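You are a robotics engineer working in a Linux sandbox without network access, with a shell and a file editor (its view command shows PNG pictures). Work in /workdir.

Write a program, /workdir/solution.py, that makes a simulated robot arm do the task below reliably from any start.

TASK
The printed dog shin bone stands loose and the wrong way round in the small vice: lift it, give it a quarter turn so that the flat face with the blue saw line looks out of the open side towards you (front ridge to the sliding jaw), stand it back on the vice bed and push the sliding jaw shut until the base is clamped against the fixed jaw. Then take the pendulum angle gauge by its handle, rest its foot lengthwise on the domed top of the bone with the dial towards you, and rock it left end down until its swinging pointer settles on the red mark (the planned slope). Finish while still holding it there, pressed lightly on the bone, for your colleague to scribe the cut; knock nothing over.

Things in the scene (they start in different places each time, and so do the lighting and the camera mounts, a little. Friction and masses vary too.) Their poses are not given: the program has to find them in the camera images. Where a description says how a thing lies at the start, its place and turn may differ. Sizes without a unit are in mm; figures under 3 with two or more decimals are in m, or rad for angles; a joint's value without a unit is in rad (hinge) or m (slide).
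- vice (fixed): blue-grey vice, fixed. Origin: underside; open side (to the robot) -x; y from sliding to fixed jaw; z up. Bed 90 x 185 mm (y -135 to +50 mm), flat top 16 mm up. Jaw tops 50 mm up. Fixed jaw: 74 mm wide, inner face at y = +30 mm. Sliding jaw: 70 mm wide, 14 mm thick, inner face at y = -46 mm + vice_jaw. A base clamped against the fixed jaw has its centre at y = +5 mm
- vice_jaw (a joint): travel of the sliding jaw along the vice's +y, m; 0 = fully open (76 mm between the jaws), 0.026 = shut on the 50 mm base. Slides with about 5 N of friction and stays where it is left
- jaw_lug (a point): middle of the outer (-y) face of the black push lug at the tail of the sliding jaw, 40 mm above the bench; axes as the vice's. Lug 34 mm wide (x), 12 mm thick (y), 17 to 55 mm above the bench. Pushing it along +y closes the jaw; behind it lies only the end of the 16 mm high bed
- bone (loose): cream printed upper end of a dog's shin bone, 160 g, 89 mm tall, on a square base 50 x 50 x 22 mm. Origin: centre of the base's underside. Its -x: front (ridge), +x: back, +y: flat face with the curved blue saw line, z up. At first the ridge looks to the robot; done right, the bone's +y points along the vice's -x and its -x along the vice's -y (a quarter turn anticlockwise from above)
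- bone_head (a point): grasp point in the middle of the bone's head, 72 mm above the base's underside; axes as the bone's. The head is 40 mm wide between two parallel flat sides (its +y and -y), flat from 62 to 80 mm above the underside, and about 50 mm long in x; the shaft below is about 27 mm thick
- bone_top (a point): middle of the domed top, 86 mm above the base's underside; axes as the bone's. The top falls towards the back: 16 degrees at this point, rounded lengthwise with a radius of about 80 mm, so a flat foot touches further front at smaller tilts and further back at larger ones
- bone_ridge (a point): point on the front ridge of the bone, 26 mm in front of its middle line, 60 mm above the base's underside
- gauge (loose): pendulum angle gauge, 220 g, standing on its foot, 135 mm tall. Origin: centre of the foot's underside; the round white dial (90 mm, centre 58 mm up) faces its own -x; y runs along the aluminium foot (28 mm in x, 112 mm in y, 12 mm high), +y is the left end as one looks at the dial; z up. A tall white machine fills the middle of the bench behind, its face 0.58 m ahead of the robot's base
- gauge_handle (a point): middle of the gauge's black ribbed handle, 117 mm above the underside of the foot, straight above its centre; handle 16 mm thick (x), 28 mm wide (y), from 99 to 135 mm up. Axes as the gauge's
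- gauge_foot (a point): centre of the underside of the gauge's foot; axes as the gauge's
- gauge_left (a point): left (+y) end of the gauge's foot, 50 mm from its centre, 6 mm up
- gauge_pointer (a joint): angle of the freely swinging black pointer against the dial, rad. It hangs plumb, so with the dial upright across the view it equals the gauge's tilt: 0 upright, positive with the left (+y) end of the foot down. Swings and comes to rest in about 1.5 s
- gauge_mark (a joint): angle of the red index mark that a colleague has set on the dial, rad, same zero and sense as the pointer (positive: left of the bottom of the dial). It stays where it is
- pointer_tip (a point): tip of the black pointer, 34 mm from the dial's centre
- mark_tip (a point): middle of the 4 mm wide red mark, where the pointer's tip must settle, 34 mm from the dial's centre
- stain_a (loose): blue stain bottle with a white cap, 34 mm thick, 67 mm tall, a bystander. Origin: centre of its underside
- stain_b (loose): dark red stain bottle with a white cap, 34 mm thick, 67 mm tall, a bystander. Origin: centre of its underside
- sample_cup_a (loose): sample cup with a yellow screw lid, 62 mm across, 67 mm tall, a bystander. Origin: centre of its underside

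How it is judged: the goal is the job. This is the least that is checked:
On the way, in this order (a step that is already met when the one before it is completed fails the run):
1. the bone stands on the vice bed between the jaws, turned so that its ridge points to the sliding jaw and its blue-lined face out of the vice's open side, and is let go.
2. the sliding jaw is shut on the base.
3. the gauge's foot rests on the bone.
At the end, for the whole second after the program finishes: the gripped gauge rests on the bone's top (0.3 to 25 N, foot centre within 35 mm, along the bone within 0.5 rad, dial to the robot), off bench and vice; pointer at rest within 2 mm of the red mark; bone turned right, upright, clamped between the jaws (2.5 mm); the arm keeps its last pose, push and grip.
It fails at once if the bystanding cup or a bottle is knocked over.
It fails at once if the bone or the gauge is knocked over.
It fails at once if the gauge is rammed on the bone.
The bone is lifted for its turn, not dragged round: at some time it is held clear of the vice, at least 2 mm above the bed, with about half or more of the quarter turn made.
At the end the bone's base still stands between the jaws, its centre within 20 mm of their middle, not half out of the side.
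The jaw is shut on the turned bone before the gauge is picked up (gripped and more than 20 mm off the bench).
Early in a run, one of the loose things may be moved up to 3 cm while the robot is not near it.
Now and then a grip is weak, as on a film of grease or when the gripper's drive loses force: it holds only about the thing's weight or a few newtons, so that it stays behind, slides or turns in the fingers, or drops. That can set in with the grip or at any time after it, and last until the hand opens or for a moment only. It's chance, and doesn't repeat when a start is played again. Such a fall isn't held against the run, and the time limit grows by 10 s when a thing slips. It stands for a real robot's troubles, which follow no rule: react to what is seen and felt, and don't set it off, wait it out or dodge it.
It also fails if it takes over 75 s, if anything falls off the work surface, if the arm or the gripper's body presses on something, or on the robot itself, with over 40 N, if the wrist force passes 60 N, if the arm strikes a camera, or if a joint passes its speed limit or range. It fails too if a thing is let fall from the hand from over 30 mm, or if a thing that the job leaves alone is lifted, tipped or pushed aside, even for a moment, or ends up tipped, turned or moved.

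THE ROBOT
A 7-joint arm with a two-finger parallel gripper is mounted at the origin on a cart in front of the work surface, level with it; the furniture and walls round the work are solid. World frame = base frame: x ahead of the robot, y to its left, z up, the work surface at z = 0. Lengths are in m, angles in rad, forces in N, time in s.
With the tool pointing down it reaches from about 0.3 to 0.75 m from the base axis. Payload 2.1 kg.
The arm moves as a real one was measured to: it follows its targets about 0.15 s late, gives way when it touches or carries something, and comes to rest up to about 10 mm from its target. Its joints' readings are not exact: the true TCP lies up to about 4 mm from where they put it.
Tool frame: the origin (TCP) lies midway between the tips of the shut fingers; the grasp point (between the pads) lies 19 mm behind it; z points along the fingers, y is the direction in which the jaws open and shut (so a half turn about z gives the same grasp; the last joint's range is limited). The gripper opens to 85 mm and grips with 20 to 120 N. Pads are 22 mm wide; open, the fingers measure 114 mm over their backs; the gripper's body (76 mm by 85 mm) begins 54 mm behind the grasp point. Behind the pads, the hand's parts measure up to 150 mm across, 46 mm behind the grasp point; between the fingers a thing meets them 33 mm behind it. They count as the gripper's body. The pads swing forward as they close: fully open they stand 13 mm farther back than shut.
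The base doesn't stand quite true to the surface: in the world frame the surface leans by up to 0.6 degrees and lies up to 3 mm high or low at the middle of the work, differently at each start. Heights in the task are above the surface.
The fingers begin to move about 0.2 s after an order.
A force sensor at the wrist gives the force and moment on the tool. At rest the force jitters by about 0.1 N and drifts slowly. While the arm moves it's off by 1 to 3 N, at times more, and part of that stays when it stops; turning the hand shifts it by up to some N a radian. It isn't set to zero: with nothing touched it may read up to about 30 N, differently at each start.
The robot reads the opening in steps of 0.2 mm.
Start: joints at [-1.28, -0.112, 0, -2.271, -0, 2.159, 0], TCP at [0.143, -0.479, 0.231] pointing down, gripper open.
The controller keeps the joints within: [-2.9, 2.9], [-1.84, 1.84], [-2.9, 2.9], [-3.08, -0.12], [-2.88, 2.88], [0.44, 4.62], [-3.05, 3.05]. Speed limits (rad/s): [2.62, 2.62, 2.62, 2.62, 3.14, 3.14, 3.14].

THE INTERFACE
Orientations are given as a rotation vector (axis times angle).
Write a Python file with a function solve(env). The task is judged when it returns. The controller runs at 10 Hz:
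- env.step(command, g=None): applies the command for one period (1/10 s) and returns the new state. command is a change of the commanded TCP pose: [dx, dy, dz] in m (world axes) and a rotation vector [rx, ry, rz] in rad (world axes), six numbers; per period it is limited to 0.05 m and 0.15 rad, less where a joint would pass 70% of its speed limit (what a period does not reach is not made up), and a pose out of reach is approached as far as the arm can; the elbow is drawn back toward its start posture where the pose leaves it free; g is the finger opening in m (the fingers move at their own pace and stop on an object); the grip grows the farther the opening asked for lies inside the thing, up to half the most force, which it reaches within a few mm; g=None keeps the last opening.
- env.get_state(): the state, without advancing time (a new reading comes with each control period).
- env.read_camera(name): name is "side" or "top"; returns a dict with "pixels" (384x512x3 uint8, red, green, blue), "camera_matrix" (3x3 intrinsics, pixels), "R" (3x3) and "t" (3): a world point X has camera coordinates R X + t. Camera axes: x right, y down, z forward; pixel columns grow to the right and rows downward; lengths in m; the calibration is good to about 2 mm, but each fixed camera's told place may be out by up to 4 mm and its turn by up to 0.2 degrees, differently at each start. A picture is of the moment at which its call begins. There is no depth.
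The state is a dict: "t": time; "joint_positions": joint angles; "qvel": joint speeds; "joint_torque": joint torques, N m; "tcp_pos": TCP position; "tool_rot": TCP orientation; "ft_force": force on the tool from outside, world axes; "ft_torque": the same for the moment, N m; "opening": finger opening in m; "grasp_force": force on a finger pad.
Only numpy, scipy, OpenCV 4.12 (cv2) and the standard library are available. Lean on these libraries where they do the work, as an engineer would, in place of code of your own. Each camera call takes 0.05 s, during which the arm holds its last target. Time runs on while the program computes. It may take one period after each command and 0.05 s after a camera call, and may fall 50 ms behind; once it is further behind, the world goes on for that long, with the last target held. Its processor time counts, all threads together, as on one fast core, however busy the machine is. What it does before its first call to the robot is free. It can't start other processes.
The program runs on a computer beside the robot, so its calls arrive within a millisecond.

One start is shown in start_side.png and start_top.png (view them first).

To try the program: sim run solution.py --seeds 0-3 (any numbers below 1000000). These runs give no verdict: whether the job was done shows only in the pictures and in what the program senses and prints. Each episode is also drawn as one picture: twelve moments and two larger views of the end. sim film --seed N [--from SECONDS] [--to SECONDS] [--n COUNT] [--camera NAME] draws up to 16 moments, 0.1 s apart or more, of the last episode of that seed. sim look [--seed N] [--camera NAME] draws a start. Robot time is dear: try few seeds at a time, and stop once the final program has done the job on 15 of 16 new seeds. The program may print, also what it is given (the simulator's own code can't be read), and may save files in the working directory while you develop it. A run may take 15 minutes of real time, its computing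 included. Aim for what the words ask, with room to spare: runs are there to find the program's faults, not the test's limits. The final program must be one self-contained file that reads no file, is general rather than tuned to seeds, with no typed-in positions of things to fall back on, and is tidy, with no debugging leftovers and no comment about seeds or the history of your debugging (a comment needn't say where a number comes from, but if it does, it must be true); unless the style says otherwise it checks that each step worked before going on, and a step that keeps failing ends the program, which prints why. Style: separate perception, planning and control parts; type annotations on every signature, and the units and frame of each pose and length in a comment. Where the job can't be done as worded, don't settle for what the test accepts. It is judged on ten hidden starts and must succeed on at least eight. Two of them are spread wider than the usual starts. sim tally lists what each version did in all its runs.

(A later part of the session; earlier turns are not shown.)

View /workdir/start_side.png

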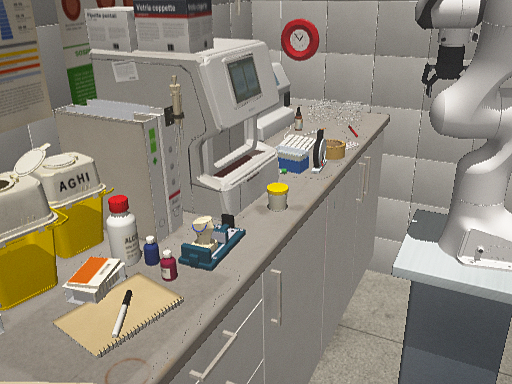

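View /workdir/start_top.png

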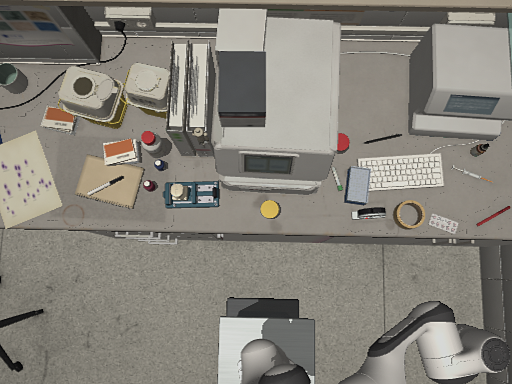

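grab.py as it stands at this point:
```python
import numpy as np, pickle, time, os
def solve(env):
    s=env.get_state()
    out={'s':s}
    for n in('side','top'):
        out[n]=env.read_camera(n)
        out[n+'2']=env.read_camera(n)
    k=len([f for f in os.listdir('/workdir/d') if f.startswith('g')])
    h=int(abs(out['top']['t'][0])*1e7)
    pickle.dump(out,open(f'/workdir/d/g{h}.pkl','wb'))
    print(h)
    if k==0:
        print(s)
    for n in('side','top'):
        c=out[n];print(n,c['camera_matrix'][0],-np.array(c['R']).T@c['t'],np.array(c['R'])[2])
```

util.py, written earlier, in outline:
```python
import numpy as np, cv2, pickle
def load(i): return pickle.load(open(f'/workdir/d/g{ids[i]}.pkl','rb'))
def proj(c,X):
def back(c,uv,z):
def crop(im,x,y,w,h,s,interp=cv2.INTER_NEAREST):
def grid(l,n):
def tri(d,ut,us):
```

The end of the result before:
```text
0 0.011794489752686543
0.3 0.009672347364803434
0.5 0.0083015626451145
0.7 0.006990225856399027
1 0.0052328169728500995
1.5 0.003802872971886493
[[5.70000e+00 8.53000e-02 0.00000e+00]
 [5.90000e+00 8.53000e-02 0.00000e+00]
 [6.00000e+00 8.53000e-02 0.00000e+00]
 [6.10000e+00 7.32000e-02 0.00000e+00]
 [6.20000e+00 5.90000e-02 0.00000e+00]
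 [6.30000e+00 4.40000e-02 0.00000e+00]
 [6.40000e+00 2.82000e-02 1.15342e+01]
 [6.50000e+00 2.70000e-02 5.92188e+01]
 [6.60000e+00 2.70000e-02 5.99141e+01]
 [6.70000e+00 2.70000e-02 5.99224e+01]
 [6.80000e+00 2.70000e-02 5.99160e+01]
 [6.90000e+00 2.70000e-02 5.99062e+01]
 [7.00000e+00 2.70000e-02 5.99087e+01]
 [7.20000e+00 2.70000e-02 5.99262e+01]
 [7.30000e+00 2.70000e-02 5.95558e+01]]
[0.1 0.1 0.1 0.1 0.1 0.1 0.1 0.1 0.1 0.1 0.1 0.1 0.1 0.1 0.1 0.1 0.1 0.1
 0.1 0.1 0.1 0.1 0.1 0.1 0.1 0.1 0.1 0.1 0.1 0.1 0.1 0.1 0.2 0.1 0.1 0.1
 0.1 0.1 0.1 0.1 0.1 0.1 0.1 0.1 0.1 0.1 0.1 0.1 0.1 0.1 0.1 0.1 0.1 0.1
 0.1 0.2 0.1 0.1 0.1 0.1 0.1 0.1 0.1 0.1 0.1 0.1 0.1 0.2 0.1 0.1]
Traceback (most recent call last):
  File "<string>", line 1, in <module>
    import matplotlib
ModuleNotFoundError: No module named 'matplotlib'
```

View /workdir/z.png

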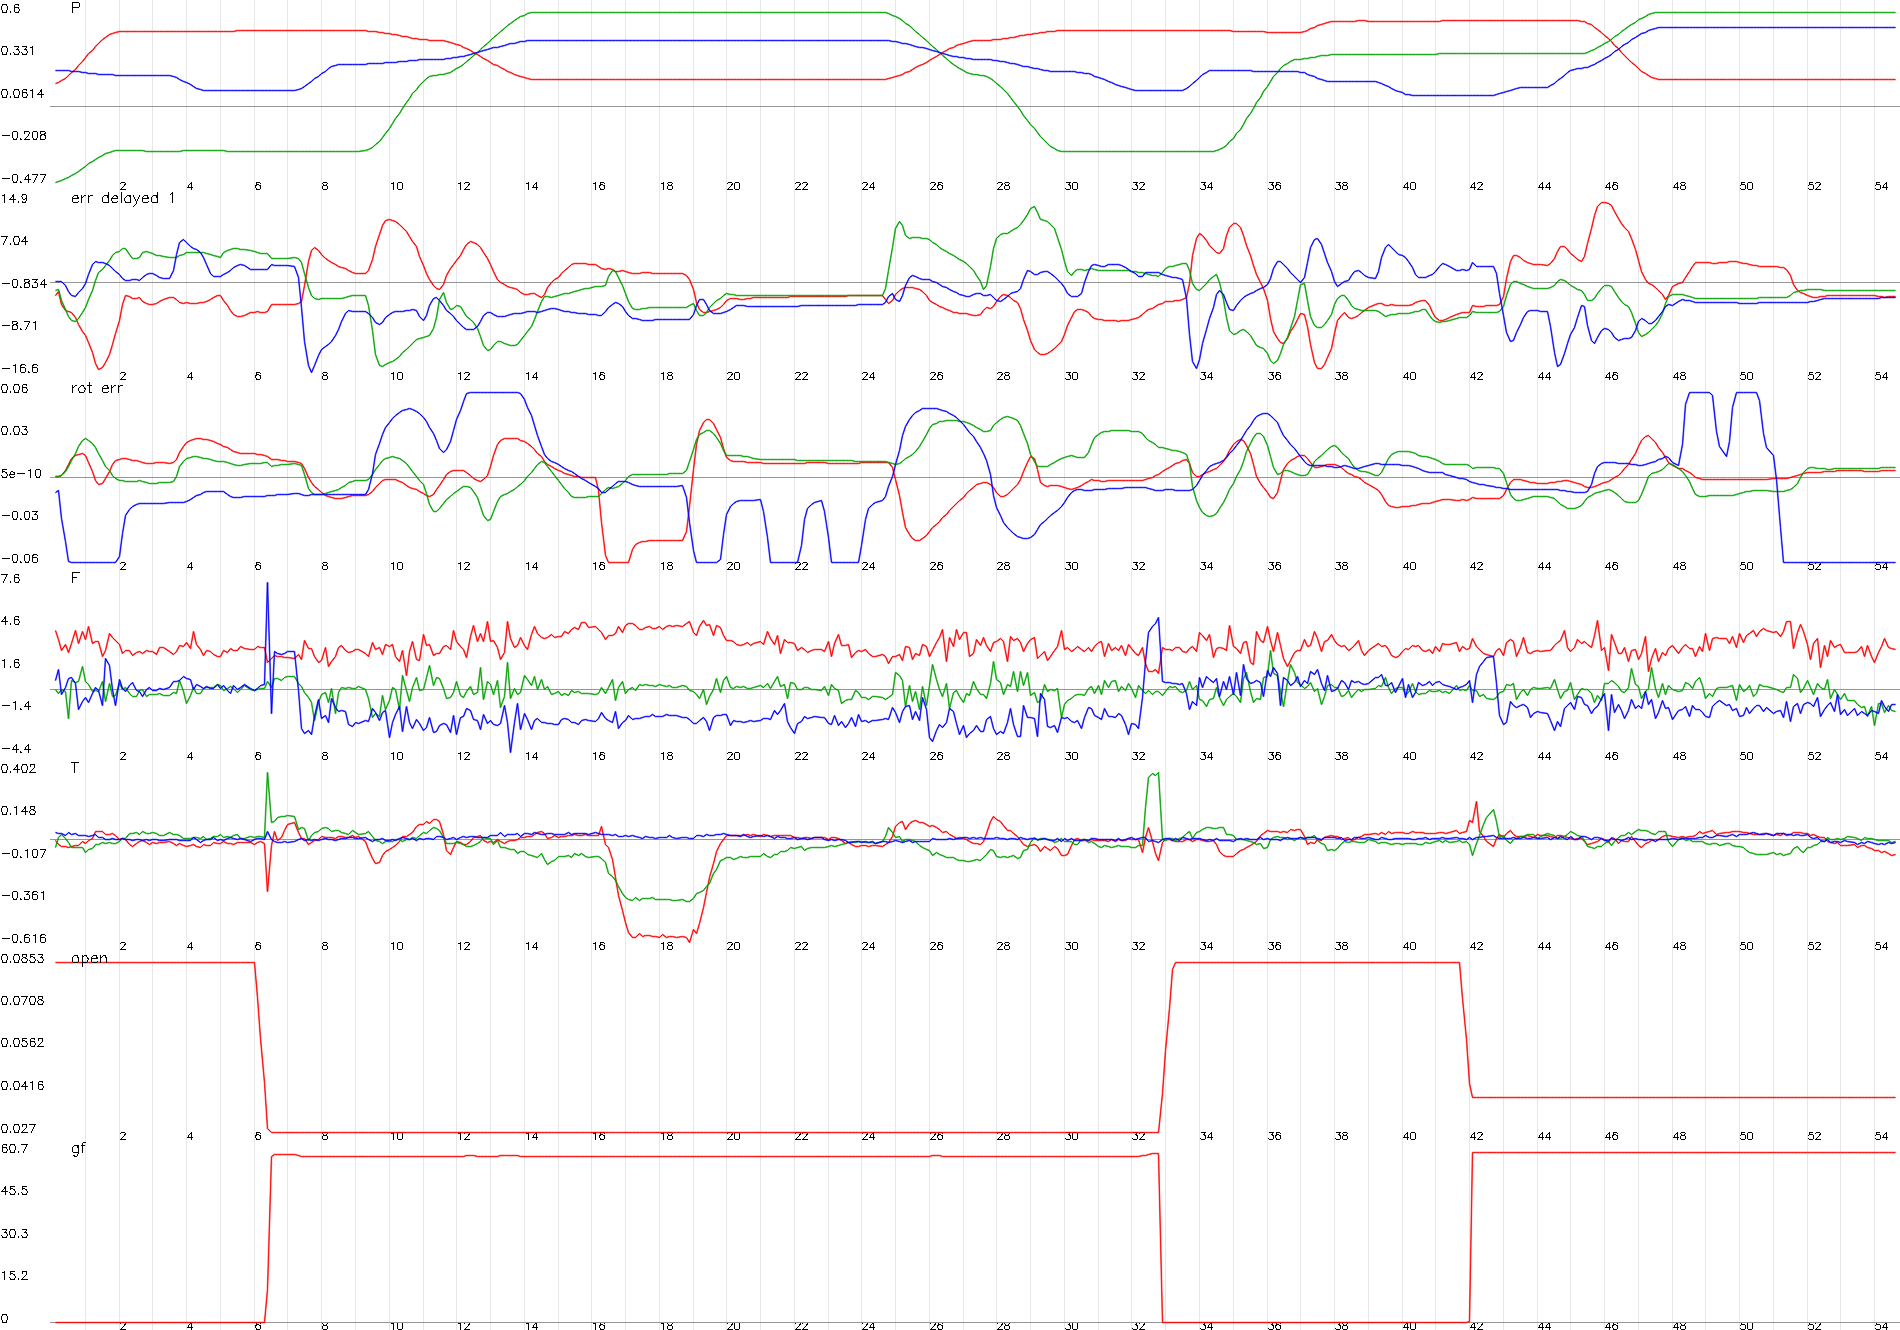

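```bash
cd /workdir; python3 -c "import scipy,numpy;print(scipy.__version__,numpy.__version__)"; sim run grab.py --seeds 8-39 > g.log; python3 - <<'E'
import re
t=open('/workdir/g.log').read()
ids=re.findall(r'printed:\n\s+(\d+)',t);print(len(ids))
u=open('/workdir/util.py').read().replace('454439]','454439,'+','.join(ids)+']');open('/workdir/util.py','w').write(u)
E
python3 -c "
from util import *
D=[load(i) for i in range(8,40)]
cv2.imwrite('z.png',grid([crop(d['top']['pixels'],130,155,300,85,2) for d in D],3))"
```

View /workdir/z.png

```text
1.16.1 2.3.5
32
```

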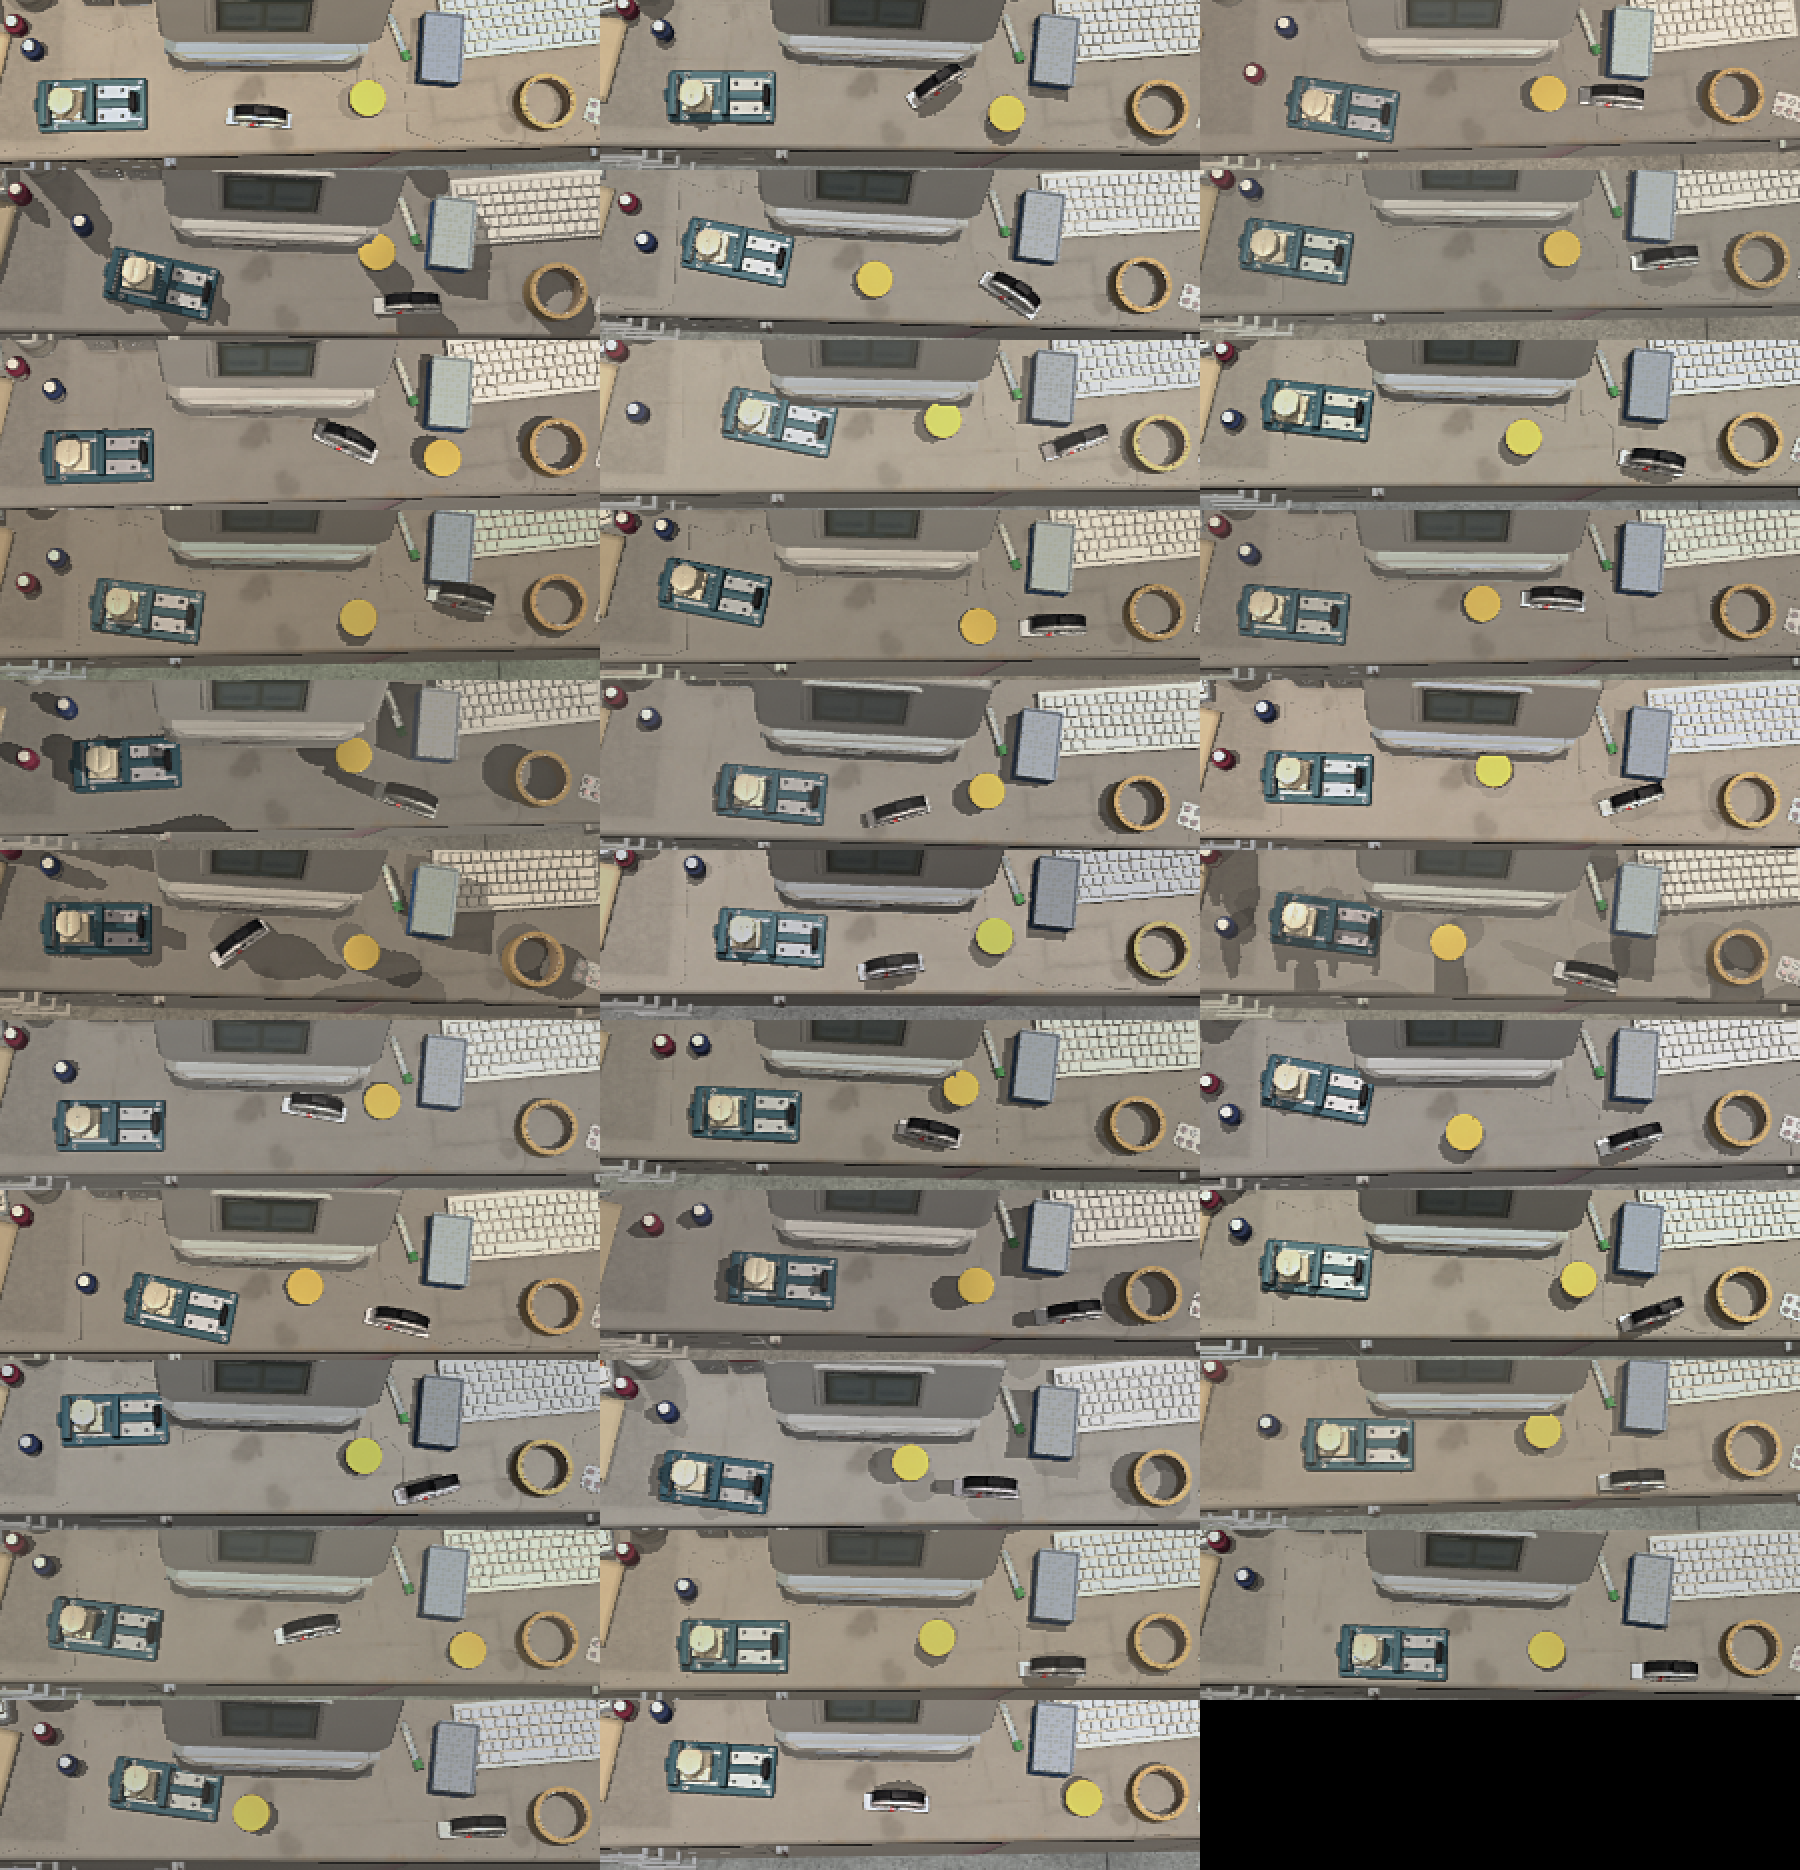

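```bash
cd /workdir; cat > fitlib.py <<'E'
from __future__ import annotations
from dataclasses import dataclass, field, replace
from typing import Any, Callable, Sequence
import cv2
import numpy as np
from scipy.optimize import approx_fprime, least_squares
from scipy.spatial import ConvexHull
from scipy.spatial.transform import Rotation
cv2.setNumThreads(1)
Array = np.ndarray
MM = 1e-3

def pose(xyz=(0, 0, 0), rotvec=(0, 0, 0)):
    out = np.eye(4)
    out[:3, :3] = cv2.Rodrigues(np.array(rotvec, float))[0]
    out[:3, 3] = xyz
    return out
def flat_pose(x,y,z,yaw): return pose((x,y,z),(0,0,yaw))
def apply(frame, points): return np.asarray(points) @ frame[:3, :3].T + frame[:3, 3]
def yaw_of(frame): return float(np.arctan2(frame[1,0],frame[0,0]))

PAINTS = {"teal": (50, 85, 95), "steel": (190, 190, 190), "plate": (120, 115, 115), "black": (28, 28, 30), "cream": (200, 190, 150),
          "blue": (40, 60, 200), "dial": (170, 165, 150), "bezel": (150, 150, 150), "red": (190, 25, 25), "pointer": (40, 42, 45),
          "hand":(30,30,33),"pad":(110,110,110),"top":(230,220,180)}
SHADES = 6

class Solid:
    def __init__(self, paint, corners_mm, layer=1):
        self.corners = np.asarray(corners_mm, float) * MM
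        self.centre = self.corners.mean(0)
        self.layer = layer
        hull = ConvexHull(self.corners)
        self.planes, plane_of = np.unique(hull.equations.round(6) + 0.0, axis=0, return_inverse=True)
        self.faces = []
        for k, plane in enumerate(self.planes):
            ring = np.unique(hull.simplices[plane_of.ravel() == k])
            spokes = self.corners[ring] - self.corners[ring].mean(0)
            self.faces.append(ring[np.argsort(np.arctan2(np.cross(spokes[0], spokes) @ plane[:3], spokes @ spokes[0]))])
        side = np.argmax(np.c_[self.planes[:, :3], -self.planes[:, :3]], axis=1)
        if paint in("blue","red","pointer"): side*=0
        self.labels = (1 + SHADES * list(PAINTS).index(paint) + side).tolist()

def box(paint, x, y, z, layer=1):
    return Solid(paint, [(a, b, c) for a in x for b in y for c in z], layer)
def disc(paint, x, radius, z, layer=1, n=24):
    turn = np.linspace(0, 2 * np.pi, n, endpoint=False)
    return Solid(paint, [(a, radius * np.sin(t), z + radius * np.cos(t)) for a in x for t in turn], layer)

@dataclass(frozen=True)
class View:
    pixels: Array
    lens: Array
    from_world: Array
    @property
    def eye(self): return np.linalg.inv(self.from_world)[:3, 3]
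    def project(self, points):
        ray = apply(self.from_world, points) @ self.lens.T
        return ray[..., :2] / ray[..., 2:]
    def at_height(self, uv, z):
        uv=np.asarray(uv,float)
        ray = np.concatenate([uv, np.ones_like(uv[..., :1])], -1) @ np.linalg.inv(self.lens).T @ self.from_world[:3, :3]
        return self.eye + ray * (z - self.eye[2]) / ray[..., 2:]
    def shifted(self, d): return replace(self, from_world=self.from_world @ pose(-np.asarray(d)))
def view_of(c):
    f=np.eye(4);f[:3,:3]=c['R'];f[:3,3]=c['t']
    return View(np.asarray(c['pixels']),np.asarray(c['camera_matrix'],float),f)

class Patch:
    FINE = 4
    BLUR = 0.7
    def __init__(self, view, scene, margin=6, around=None):
        self.view = view
        uv = view.project(np.vstack([apply(frame, s.corners) for solids, frame in (around or scene) for s in solids]))
        size = view.pixels.shape[1::-1]
        self.low = np.clip(np.floor(uv.min(0)) - margin, 0, np.subtract(size,2)).astype(int)
        high = np.clip(np.ceil(uv.max(0)) + margin, self.low+2, size).astype(int)
        self.raw = view.pixels[self.low[1]:high[1], self.low[0]:high[0]].astype(np.float32)
        self.seen = self.soften(self.raw)
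        self.shape = self.raw.shape[:2]
    def soften(self, image): return cv2.GaussianBlur(image, (5, 5), self.BLUR)
    def labels(self, scene):
        canvas = np.zeros(np.multiply(self.shape, self.FINE), np.uint8)
        queue = []
        for solids, frame in scene:
            to_camera = self.view.from_world @ frame
            eye = np.append(-to_camera[:3, 3] @ to_camera[:3, :3], 1)
            to_image = self.view.lens @ to_camera[:3]
            for solid in solids:
                ray = solid.corners @ to_image[:, :3].T + to_image[:, 3]
                uv = ((ray[:, :2] / ray[:, 2:] - self.low + 0.5) * self.FINE - 0.5) * 16
                queue.append((solid.layer, -to_camera[2, :3] @ solid.centre - to_camera[2, 3], solid, np.rint(uv).astype(np.int32), solid.planes @ eye))
        for _, _, solid, uv, facing in sorted(queue, key=lambda item: item[:2]):
            for k in np.flatnonzero(facing > 0):
                cv2.fillConvexPoly(canvas, uv[solid.faces[k]], solid.labels[k], shift=4)
        return canvas
    def learn(self, scene, gap=2):
        labels = self.labels(scene)
        count = 1 + SHADES * len(PAINTS)
        rows, cols = np.indices(labels.shape) // self.FINE
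        cover = np.bincount(((rows * self.shape[1] + cols) * count + labels).ravel(), minlength=self.raw[..., 0].size * count)
        cover = cover.reshape(*self.shape, count).astype(np.float32) / self.FINE ** 2
        used = np.flatnonzero(cover.sum((0, 1)) > 0);used=used[used>0]
        inside = (cover[..., 0] < 1).astype(np.uint8)
        hidden = cv2.dilate(inside, cv2.getStructuringElement(cv2.MORPH_ELLIPSE,(2*gap+1,)*2))
        free=(1-hidden).astype(np.float32)[...,None]
        num=sum(w*cv2.GaussianBlur(self.raw*free,(0,0),s) for s,w in((1.5,1),(6,1e-2)))
        den=sum(w*cv2.GaussianBlur(free,(0,0),s) for s,w in((1.5,1),(6,1e-2)))[...,None]
        self.ground = (num+1e-9*128)/(den+1e-9)
        self.band = cv2.dilate(inside, cv2.getStructuringElement(cv2.MORPH_ELLIPSE,(2*gap+3,)*2)) > 0
        share = self.soften(cover[..., used]).reshape(*self.shape,-1)[self.band]
        rest = (self.seen - self.soften(cover[..., :1] * self.ground))[self.band]
        usual = np.array(list(PAINTS.values()), np.float32)[(used - 1) // SHADES]
        colours = usual + np.linalg.solve(share.T @ share + 0.5 * np.eye(len(used)), share.T @ (rest - share @ usual))
        self.palette = np.zeros((256, 4), np.float32)
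        self.palette[1:count, :3] = np.repeat(list(PAINTS.values()), SHADES, axis=0)
        self.palette[used, :3] = colours.clip(0, 255)
        self.palette[0, 3] = 1
    def draw(self, scene):
        small = cv2.resize(self.palette.take(self.labels(scene), axis=0), self.shape[::-1], interpolation=cv2.INTER_AREA)
        return small[..., :3] + small[..., 3:] * self.ground
    def misfit(self, scene):
        return ((self.soften(self.draw(scene)) - self.seen)[self.band] @ MIX).ravel()
MIX=np.array([[1/3,1/3,1/3],[.7,0,-.7],[-.4,.8,-.4]],np.float32).T

def fit(views, build, guess, steps, rounds=3, spread=None, around=None, dbg=None):
    guess=np.array(guess,float);steps=np.array(steps,float)
    prior=np.zeros(len(guess)) if spread is None else 30*steps/np.array(spread)
    patches=[Patch(v,build(guess),around=around) for v in views]
    def misfit(u):
        scene=build(guess+u*steps)
        r=np.concatenate([p.misfit(scene) for p in patches])
        return np.r_[r/(1+(r/15)**2)**.25,u*prior]
    u=np.zeros(len(guess))
    for k in range(rounds):
        for p in patches:p.learn(build(guess+u*steps))
        jac=np.array([(misfit(u+e/2)-misfit(u-e/2)) for e in np.eye(len(u))]).T
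        inv=np.linalg.solve(jac.T@jac+np.eye(len(u)),jac.T)
        for _ in range(3): u=u-np.clip(inv@misfit(u),-2,2)
    sc=build(guess+u*steps)
    if dbg is not None: dbg+= [(p.raw,p.draw(sc)) for p in patches]
    return guess+u*steps, float(np.mean(misfit(u)**2))**.5
E
cat > models.py <<'E'
from fitlib import *
VD=dict(fjb=48,ribw=11,ribe=57,ribz=32,pl0=10,pl1=29,ple=-113,plz=20,barw=8,barz=36,lug=-124,rail0=25,rail1=28.5,bev=2.)
def bevel(paint,x,y,z,b,layer=1):
    return Solid(paint,[(a,c,d) for a in x for c in y for d in (z[0],z[1]-b)]+[(a,c,z[1]) for a in(x[0]+b,x[1]-b) for c in(y[0]+b,y[1]-b)],layer)
def vice(d=VD):
    F=[box('teal',(-45,45),(-135,50),(0,16),-2),box('teal',(-37,37),(31,d['fjb']),(16,50)),box('plate',(-35,35),(30,31),(18,49)),box('teal',(-d['ribw'],d['ribw']),(d['fjb'],d['ribe']),(4,d['ribz']))]
    F+=[box('steel',(s*d['rail0'],s*d['rail1']),(-128,30),(16,16.3),-1) for s in(-1,1)]
    J=[box('teal',(-35,35),(-60,-47),(17,50)),box('plate',(-33,33),(-47,-46),(18,49)),box('teal',(-d['barw'],d['barw']),(d['lug']+12,-60),(17,d['barz'])),box('black',(-17,17),(d['lug'],d['lug']+12),(17,55))]
    J+=[box('steel',(s*d['pl0'],s*d['pl1']),(d['ple'],-60),(17,d['plz']),0) for s in(-1,1)]
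    return F,J
# front, back, half width at each height
BD=dict(f22=-15,b22=15,w22=13,f42=-19,b42=16,w42=13.5,f62=-26,b62=23,f80=-22,b80=24,ff=-10,fb=13,tf=-21,tb=23,r=19,cx=2.,cz=78.,sw=1.1,a=1.35)
def ring(f,b,w,z,flat=None):
    ff,fb=flat or (f*.35,b*.5)
    pts=[(f,.2*w),(.5*(f+ff)-2,.72*w),(ff,w),(fb,w),(b-1,.5*w)]
    return [(x,s*y,z(x) if callable(z) else z) for x,y in pts for s in(-1,1)]
def dome(x): return 86-80*np.cos(np.radians(16))+np.sqrt(80**2-(x+80*np.sin(np.radians(16)))**2)
def bone(d=BD):
    r22=ring(d['f22'],d['b22'],d['w22'],22);r42=ring(d['f42'],d['b42'],d['w42'],44);r62=ring(d['f62'],d['b62'],20,62,(d['ff'],d['fb']))
    top=ring(d['tf'],d['tb'],20,dome,(d['ff'],d['fb']))
    S=[box('cream',(-25,25),(-25,25),(0,22)),Solid('cream',r22+r42),Solid('cream',r42+r62),Solid('cream',r62+top+[(0,s*20,86) for s in(-1,1)])]
    A=np.linspace(-d['a'],d['a'],7)
    def pt(a,r,y):
        x=d['cx']+r*np.sin(a);return (x,y-max(0,x-d['fb'],d['ff']-x)*.6,d['cz']-r*np.cos(a))
    L=[Solid('blue',[pt(a,d['r']+e,y) for a in ab for e in(-d['sw'],d['sw']) for y in(20,20.4)],2) for ab in zip(A,A[1:])]
    return S,L
GD=dict(xb=9,xm=-6,xf=-12,xd=-10,rb=45,rz=45,rd=40,pw=31,xp=-13,bob=19,rh=4.6,rbob=5,m0=29,m1=42,xk=-12,t0=41,t1=46,tw=4,xt=-15)
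def gauge(d=GD):
    B=[box('steel',(-14,14),(-56,56),(0,12),0),box('black',(d['xm'],d['xb']),(-d['pw'],d['pw']),(12,35)),disc('black',(d['xm'],d['xb']),d['rb'],58),disc('bezel',(d['xf'],d['xm']),d['rz'],58),
       disc('dial',(d['xf']-.2,d['xf']),d['rd'],58),box('black',(-8,8),(-14,14),(102,135))]
    P=[disc('pointer',(d['xp']-1,d['xp']+1),d['rh'],0,2,10),disc('pointer',(d['xp']-1,d['xp']+1),d['rbob'],-d['bob'],2,10),box('pointer',(d['xp']-.5,d['xp']+.5),(-1.2,1.2),(-34,0),2)]
    M=[box('red',(d['xk']-.5,d['xk']+.5),(-2,2),(-d['m1'],-d['m0']),3),box('red',(d['xt'],d['xt']+3),(-d['tw'],d['tw']),(-d['t1'],-d['t0']),3)]
    return B,P,M
def fingers(g):
    h=g/2/MM
    return [s for k in(-1,1) for s in(box('pad',(-11,11),(k*h,k*(h+7)),(-38,0)),box('hand',(-8,8),(k*(h+7),k*(h+15)),(-45,-5)),box('hand',(-17,17),(k*h,k*(h+35)),(-80,-42)))]
def show(dbg,fn,n=4,s=5):
    from util import grid
    H=max(a.shape[0] for a,b in dbg);W=max(a.shape[1] for a,b in dbg);L=[]
    for a,b in dbg:
        im=np.zeros((H,2*W,3),np.uint8);im[:a.shape[0],:a.shape[1]]=a.clip(0,255);im[:a.shape[0],W:W+a.shape[1]]=b.clip(0,255)
        L.append(cv2.resize(im[...,::-1],None,fx=s,fy=s,interpolation=cv2.INTER_NEAREST))
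    cv2.imwrite(fn,grid(L,n))
E
cat > a5.py <<'E'
from models import *
from util import load,pickle
import time
F,J=vice();S,L=bone()
def seed_vice(top):
    im=cv2.GaussianBlur(top.pixels.astype(np.float32),(3,3),.6);r,g,b=im.transpose(2,0,1)
    w=np.median(im[150:230].reshape(-1,3),0);w/=w.mean();r,g,b=r/w[0],g/w[1],b/w[2]
    m=((g>1.17*r+2)&(b>1.0*g)&(b<1.3*g)).astype(np.uint8)
    n,l,st,ce=cv2.connectedComponentsWithStats(cv2.dilate(m,np.ones((3,3))))
    best=None
    for k in np.argsort(-st[:,4])[1:6]:
        v,u=np.nonzero((l==k)&(m>0));P=top.at_height(np.c_[u,v],.016)
        c,s,a=cv2.minAreaRect(P[:,:2].astype(np.float32));e=abs(max(s)-.19)+abs(min(s)-.09)
        if best is None or e<best[0]:best=(e,c,s,a)
    e,c,s,a=best;a=np.radians(a)+(np.pi/2 if s[0]>s[1] else 0);a=(a+np.pi/2)%np.pi-np.pi/2
    return np.r_[apply(flat_pose(*c,0,a),(0,.039,0))[:2],a],e
def build(p,F=F,J=J,S=S,L=L):
    V=flat_pose(p[0],p[1],0,p[2]);return [(F,V),(J,V@pose((0,p[3],0))),(S+L,V@flat_pose(p[4],p[5],.016,p[6]))]
if __name__=='__main__':
  dbg=[];out=[]
  for i in range(40):
    d=load(i);top,side=view_of(d['top']),view_of(d['side']);g,e=seed_vice(top);t=time.time()
    st=[.003,.003,.04,.003,.003,.003,.1]
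    a,ca=fit([top],build,[*g,0,0,-.005,0],st,dbg=dbg);b,cb=fit([side],build,a,st,dbg=dbg);out.append((a,b))
    print(i,round(e,3),((a[:3]-g)*1e3).round(),(a*1e3).round(),round(ca,1),((b-a)*1e3).round(1),round(cb,1),round(time.time()-t,2))
  pickle.dump(out,open('d/vf.pkl','wb'))
  show(dbg[:8]+dbg[40:42]+dbg[46:48],'z.png',2)
E
OMP_NUM_THREADS=1 python3 a5.py
```

View /workdir/z.png

```text
0 0.002 [-0. -1.  3.] [ 525.  211. -215.    4.    3.   -1.   14.] 6.7 [ -3.9   4.2   1.    3.9  -0.3   0.4 113.8] 9.8 0.26
1 0.003 [-0. -1. 28.] [541. 234. -36.   4.   3.  -2.  30.] 6.6 [  1.8  -4.8  10.3   3.5  -0.4   0.3 161.9] 8.1 0.21
2 0.002 [-1. -3.  5.] [ 554.  175. -190.    3.    2.   -0.  -38.] 8.1 [ -0.8   6.7  -1.2   0.    0.7  -0.6 180.6] 10.6 0.16
3 0.002 [ 1. -0.  0.] [538. 331.  41.   0.  -1.  -3.  27.] 6.8 [ 1.1  2.4  9.   0.4  0.4  1.5 55.6] 9.3 0.18
4 0.003 [ 0. -1.  2.] [538. 226. -59.  -1.   3.  -1.  -1.] 7.5 [ 3.3  1.4 12.5 -3.3 -0.6  2.7 50.5] 8.9 0.23
5 0.003 [-0. -1.  2.] [ 519.  246. -128.    5.   -2.   -0.   14.] 6.5 [ 1.  -0.6  6.   2.7  0.3  1.1 64.4] 10.5 0.24
6 0.005 [0. 0. 1.] [503. 188.  58.  -1.   2.  -2. 147.] 6.0 [ 0.9 -2.   4.3  2.5  0.4  1.6 61.8] 7.9 0.16
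7 0.002 [ 0. -1. -4.] [512. 292. -91.   2.  -5.   1.  37.] 6.1 [ 0.6 -2.9 -2.4  3.9  0.1  2.3 69.4] 9.9 0.22
8 0.004 [-0. -1.  4.] [521. 339.   4.   3.  -1.  -1. -39.] 7.4 [ 1.8 -4.4  7.   3.6  0.1 -1.  21.5] 8.8 0.2
9 0.003 [ -0.  -1. -12.] [525. 314.  -2.   1.  -5.  -3.   4.] 7.6 [-4.5  7.6 11.4 -0.9 -0.8  1.1  0.2] 12.5 0.2
10 0.003 [ 0. -1. -0.] [ 510.  242. -181.    3.   -4.    1.    4.] 5.2 [ 0.4  1.9  7.6  0.5 -1.5  1.6 33.9] 6.3 0.2
11 0.001 [-1. -3.  3.] [ 516.  227. -207.    1.    4.   -2.   82.] 7.4 [  1.2   7.3  31.9  -2.1   3.2  -6.3 118.2] 10.0 0.15
12 0.003 [ 0. -2. -0.] [ 554.  263. -173.    2.   -4.    1.   69.] 6.7 [ 0.6  1.3  9.8  0.1 -1.1 -0.9  7.4] 10.4 0.18
13 0.003 [-0. -2.  2.] [ 548.  346. -173.    3.   -4.    0.   60.] 5.6 [-2.7 -0.8 -2.5  2.2 -1.2  1.8 90.3] 9.6 0.21
14 0.001 [ 0. -2.  9.] [510. 340.   2.   2.  -4.  -2.  43.] 6.2 [ 0.2  2.1 11.3 -0.9  0.8  0.2 53.3] 8.5 0.16
15 0.004 [ 0. -0.  5.] [ 557.  205. -207.    3.   -4.    0.   17.] 7.2 [ -3.2   3.4   3.3   2.9  -2.1   2.2 -11.3] 9.3 0.14
16 0.002 [ 0. -1. -1.] [ 568.  308. -123.    3.   -5.    1.   17.] 7.1 [ 3.9  0.3 10.3 -0.8 -0.9  0.3 37.2] 10.8 0.15
17 0.003 [ 0. -1. -2.] [ 510.  254. -155.    3.   -1.   -1.   36.] 6.1 [ 3.800e+00 -8.200e+00 -5.900e+00  3.300e+00  1.000e-01  2.800e+00
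  2.143e+02] 8.9 0.15
18 0.004 [-1. -1.  7.] [ 560.  326. -200.    1.    2.   -0.  -71.] 6.3 [  1.4  -3.1  -9.4   2.3  -0.6   2.5 113. ] 9.4 0.16
19 0.003 [-0. -1.  4.] [ 525.  346. -108.    4.    3.    2.  -68.] 5.5 [  2.7  -3.2  -3.8   5.1  -1.    2.5 107.2] 8.1 0.17
20 0.002 [ 1.  1. -2.] [543. 269.  36.   5.  -2.  -3.  59.] 7.1 [  1.8   2.1   9.5   1.1   1.6  -0.6 144.2] 9.9 0.15
21 0.002 [0. 0. 0.] [516. 201. -81.   3.  -2.  -3.  27.] 5.9 [ -6.4   0.4 -11.3  -0.2  -2.7   0.2 -52.3] 11.6 0.21
22 0.002 [-0. -0.  3.] [536. 306. -21.   4.   1.  -2. -36.] 7.2 [-2.5  4.2 11.9  1.  -1.   1.3 69.8] 9.1 0.22
23 0.003 [ 0. -3. -8.] [543. 315.  17.   3.  -4.  -1.  46.] 6.1 [-2.5  3.7  8.8  1.3  0.9 -3.6 41.2] 8.5 0.24
24 0.002 [ 0. -1. -2.] [527. 228. -77.   3.  -2.   1.  77.] 7.1 [ 3.100e+00 -8.500e+00 -7.100e+00  1.000e-01  1.700e+00  1.000e+00
  1.036e+02] 12.0 0.2
25 0.004 [ 0. -2. -4.] [ 553.  273. -118.    1.   -4.    3.  -29.] 6.1 [ 1.8  4.6 -2.6 -1.   0.1  0.3 33.5] 8.6 0.22
26 0.01 [-1. -1.  2.] [510. 313.  -3.   1.   1.   0.  -7.] 6.1 [-0.4  4.  19.2 -2.3 -1.2  1.4 16.9] 10.2 0.22
27 0.001 [ 1. -0. -4.] [515. 236. -29.   0.  -2.  -3.  73.] 6.1 [-5.4  2.8  0.1  1.5 -1.1  1.4  1. ] 9.6 0.21
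28 0.002 [ 0. -1.  2.] [ 585.  286. -207.    2.   -3.    1.   67.] 7.4 [ -0.2  -0.1  -4.9  -1.7   0.2   0.5 -40.6] 10.1 0.22
29 0.002 [-0. -1.  5.] [ 509.  198. -197.    3.    3.   -1.  -32.] 6.1 [ 0.3  6.3 12.1 -3.9  0.8 -0.6  4.6] 9.2 0.19
30 0.011 [0. 4. 4.] [519. 197. -48.   3.   2.  -3.  30.] 7.0 [ 3.500e+00  4.800e+00  1.640e+01 -5.000e+00 -2.000e+00 -1.000e-01
  1.416e+02] 10.1 0.18
31 0.002 [ 0. -2.  3.] [558. 298. -88.   4.  -5.  -3.  69.] 8.0 [  -5.1   -3.9  -19.1    2.8    0.4    2.1 -120.2] 11.6 0.19
32 0.005 [ 0. -1. 28.] [594. 306.  25.   2.  -0.   2. -13.] 6.5 [ -0.5  -3.6   8.5   5.8  -1.5   2.8 104. ] 9.9 0.19
33 0.004 [-1. -1.  6.] [ 511.  321. -132.    3.    3.    0.   47.] 6.3 [-4.2  4.6  2.7  2.4 -2.   1.3 94. ] 8.2 0.2
34 0.006 [-0. -1. -3.] [533. 224. -32.   3.   2.   1.  37.] 6.0 [-2.4  7.8  7.8 -0.2 -0.1  2.1 24. ] 8.2 0.14
35 0.003 [-0. -1.  4.] [ 525.  321. -116.    1.    1.   -1.  -39.] 6.4 [ 0.8  0.1 -7.2 -0.2 -0.2  1.1 58.4] 9.8 0.17
36 0.007 [  1.  -1. -14.] [501. 286. -19.   6.  -0.   2.  69.] 6.5 [ 4.300e+00 -4.000e-01  8.800e+00  1.000e-01  1.000e-01 -3.000e-01
  1.116e+02] 9.1 0.14
37 0.004 [ 0. -1. -2.] [493. 179. -22.  -0.  -1.   2. -20.] 7.1 [ 1.  -1.7 13.1  1.7 -0.6  2.4 45.4] 8.4 0.13
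38 0.003 [-0. -2. 11.] [ 560.  229. -134.    6.   -1.    1.  -12.] 6.9 [ -3.5  -3.1  -6.2   5.6  -2.4   5.2 100.4] 10.7 0.15
39 0.004 [-0. -2.  8.] [567. 307. -69.   2.  -2.   1.  66.] 7.0 [ 3.6 -1.6 -8.2  2.9 -0.9  2.1 53.7] 8.5 0.15
```

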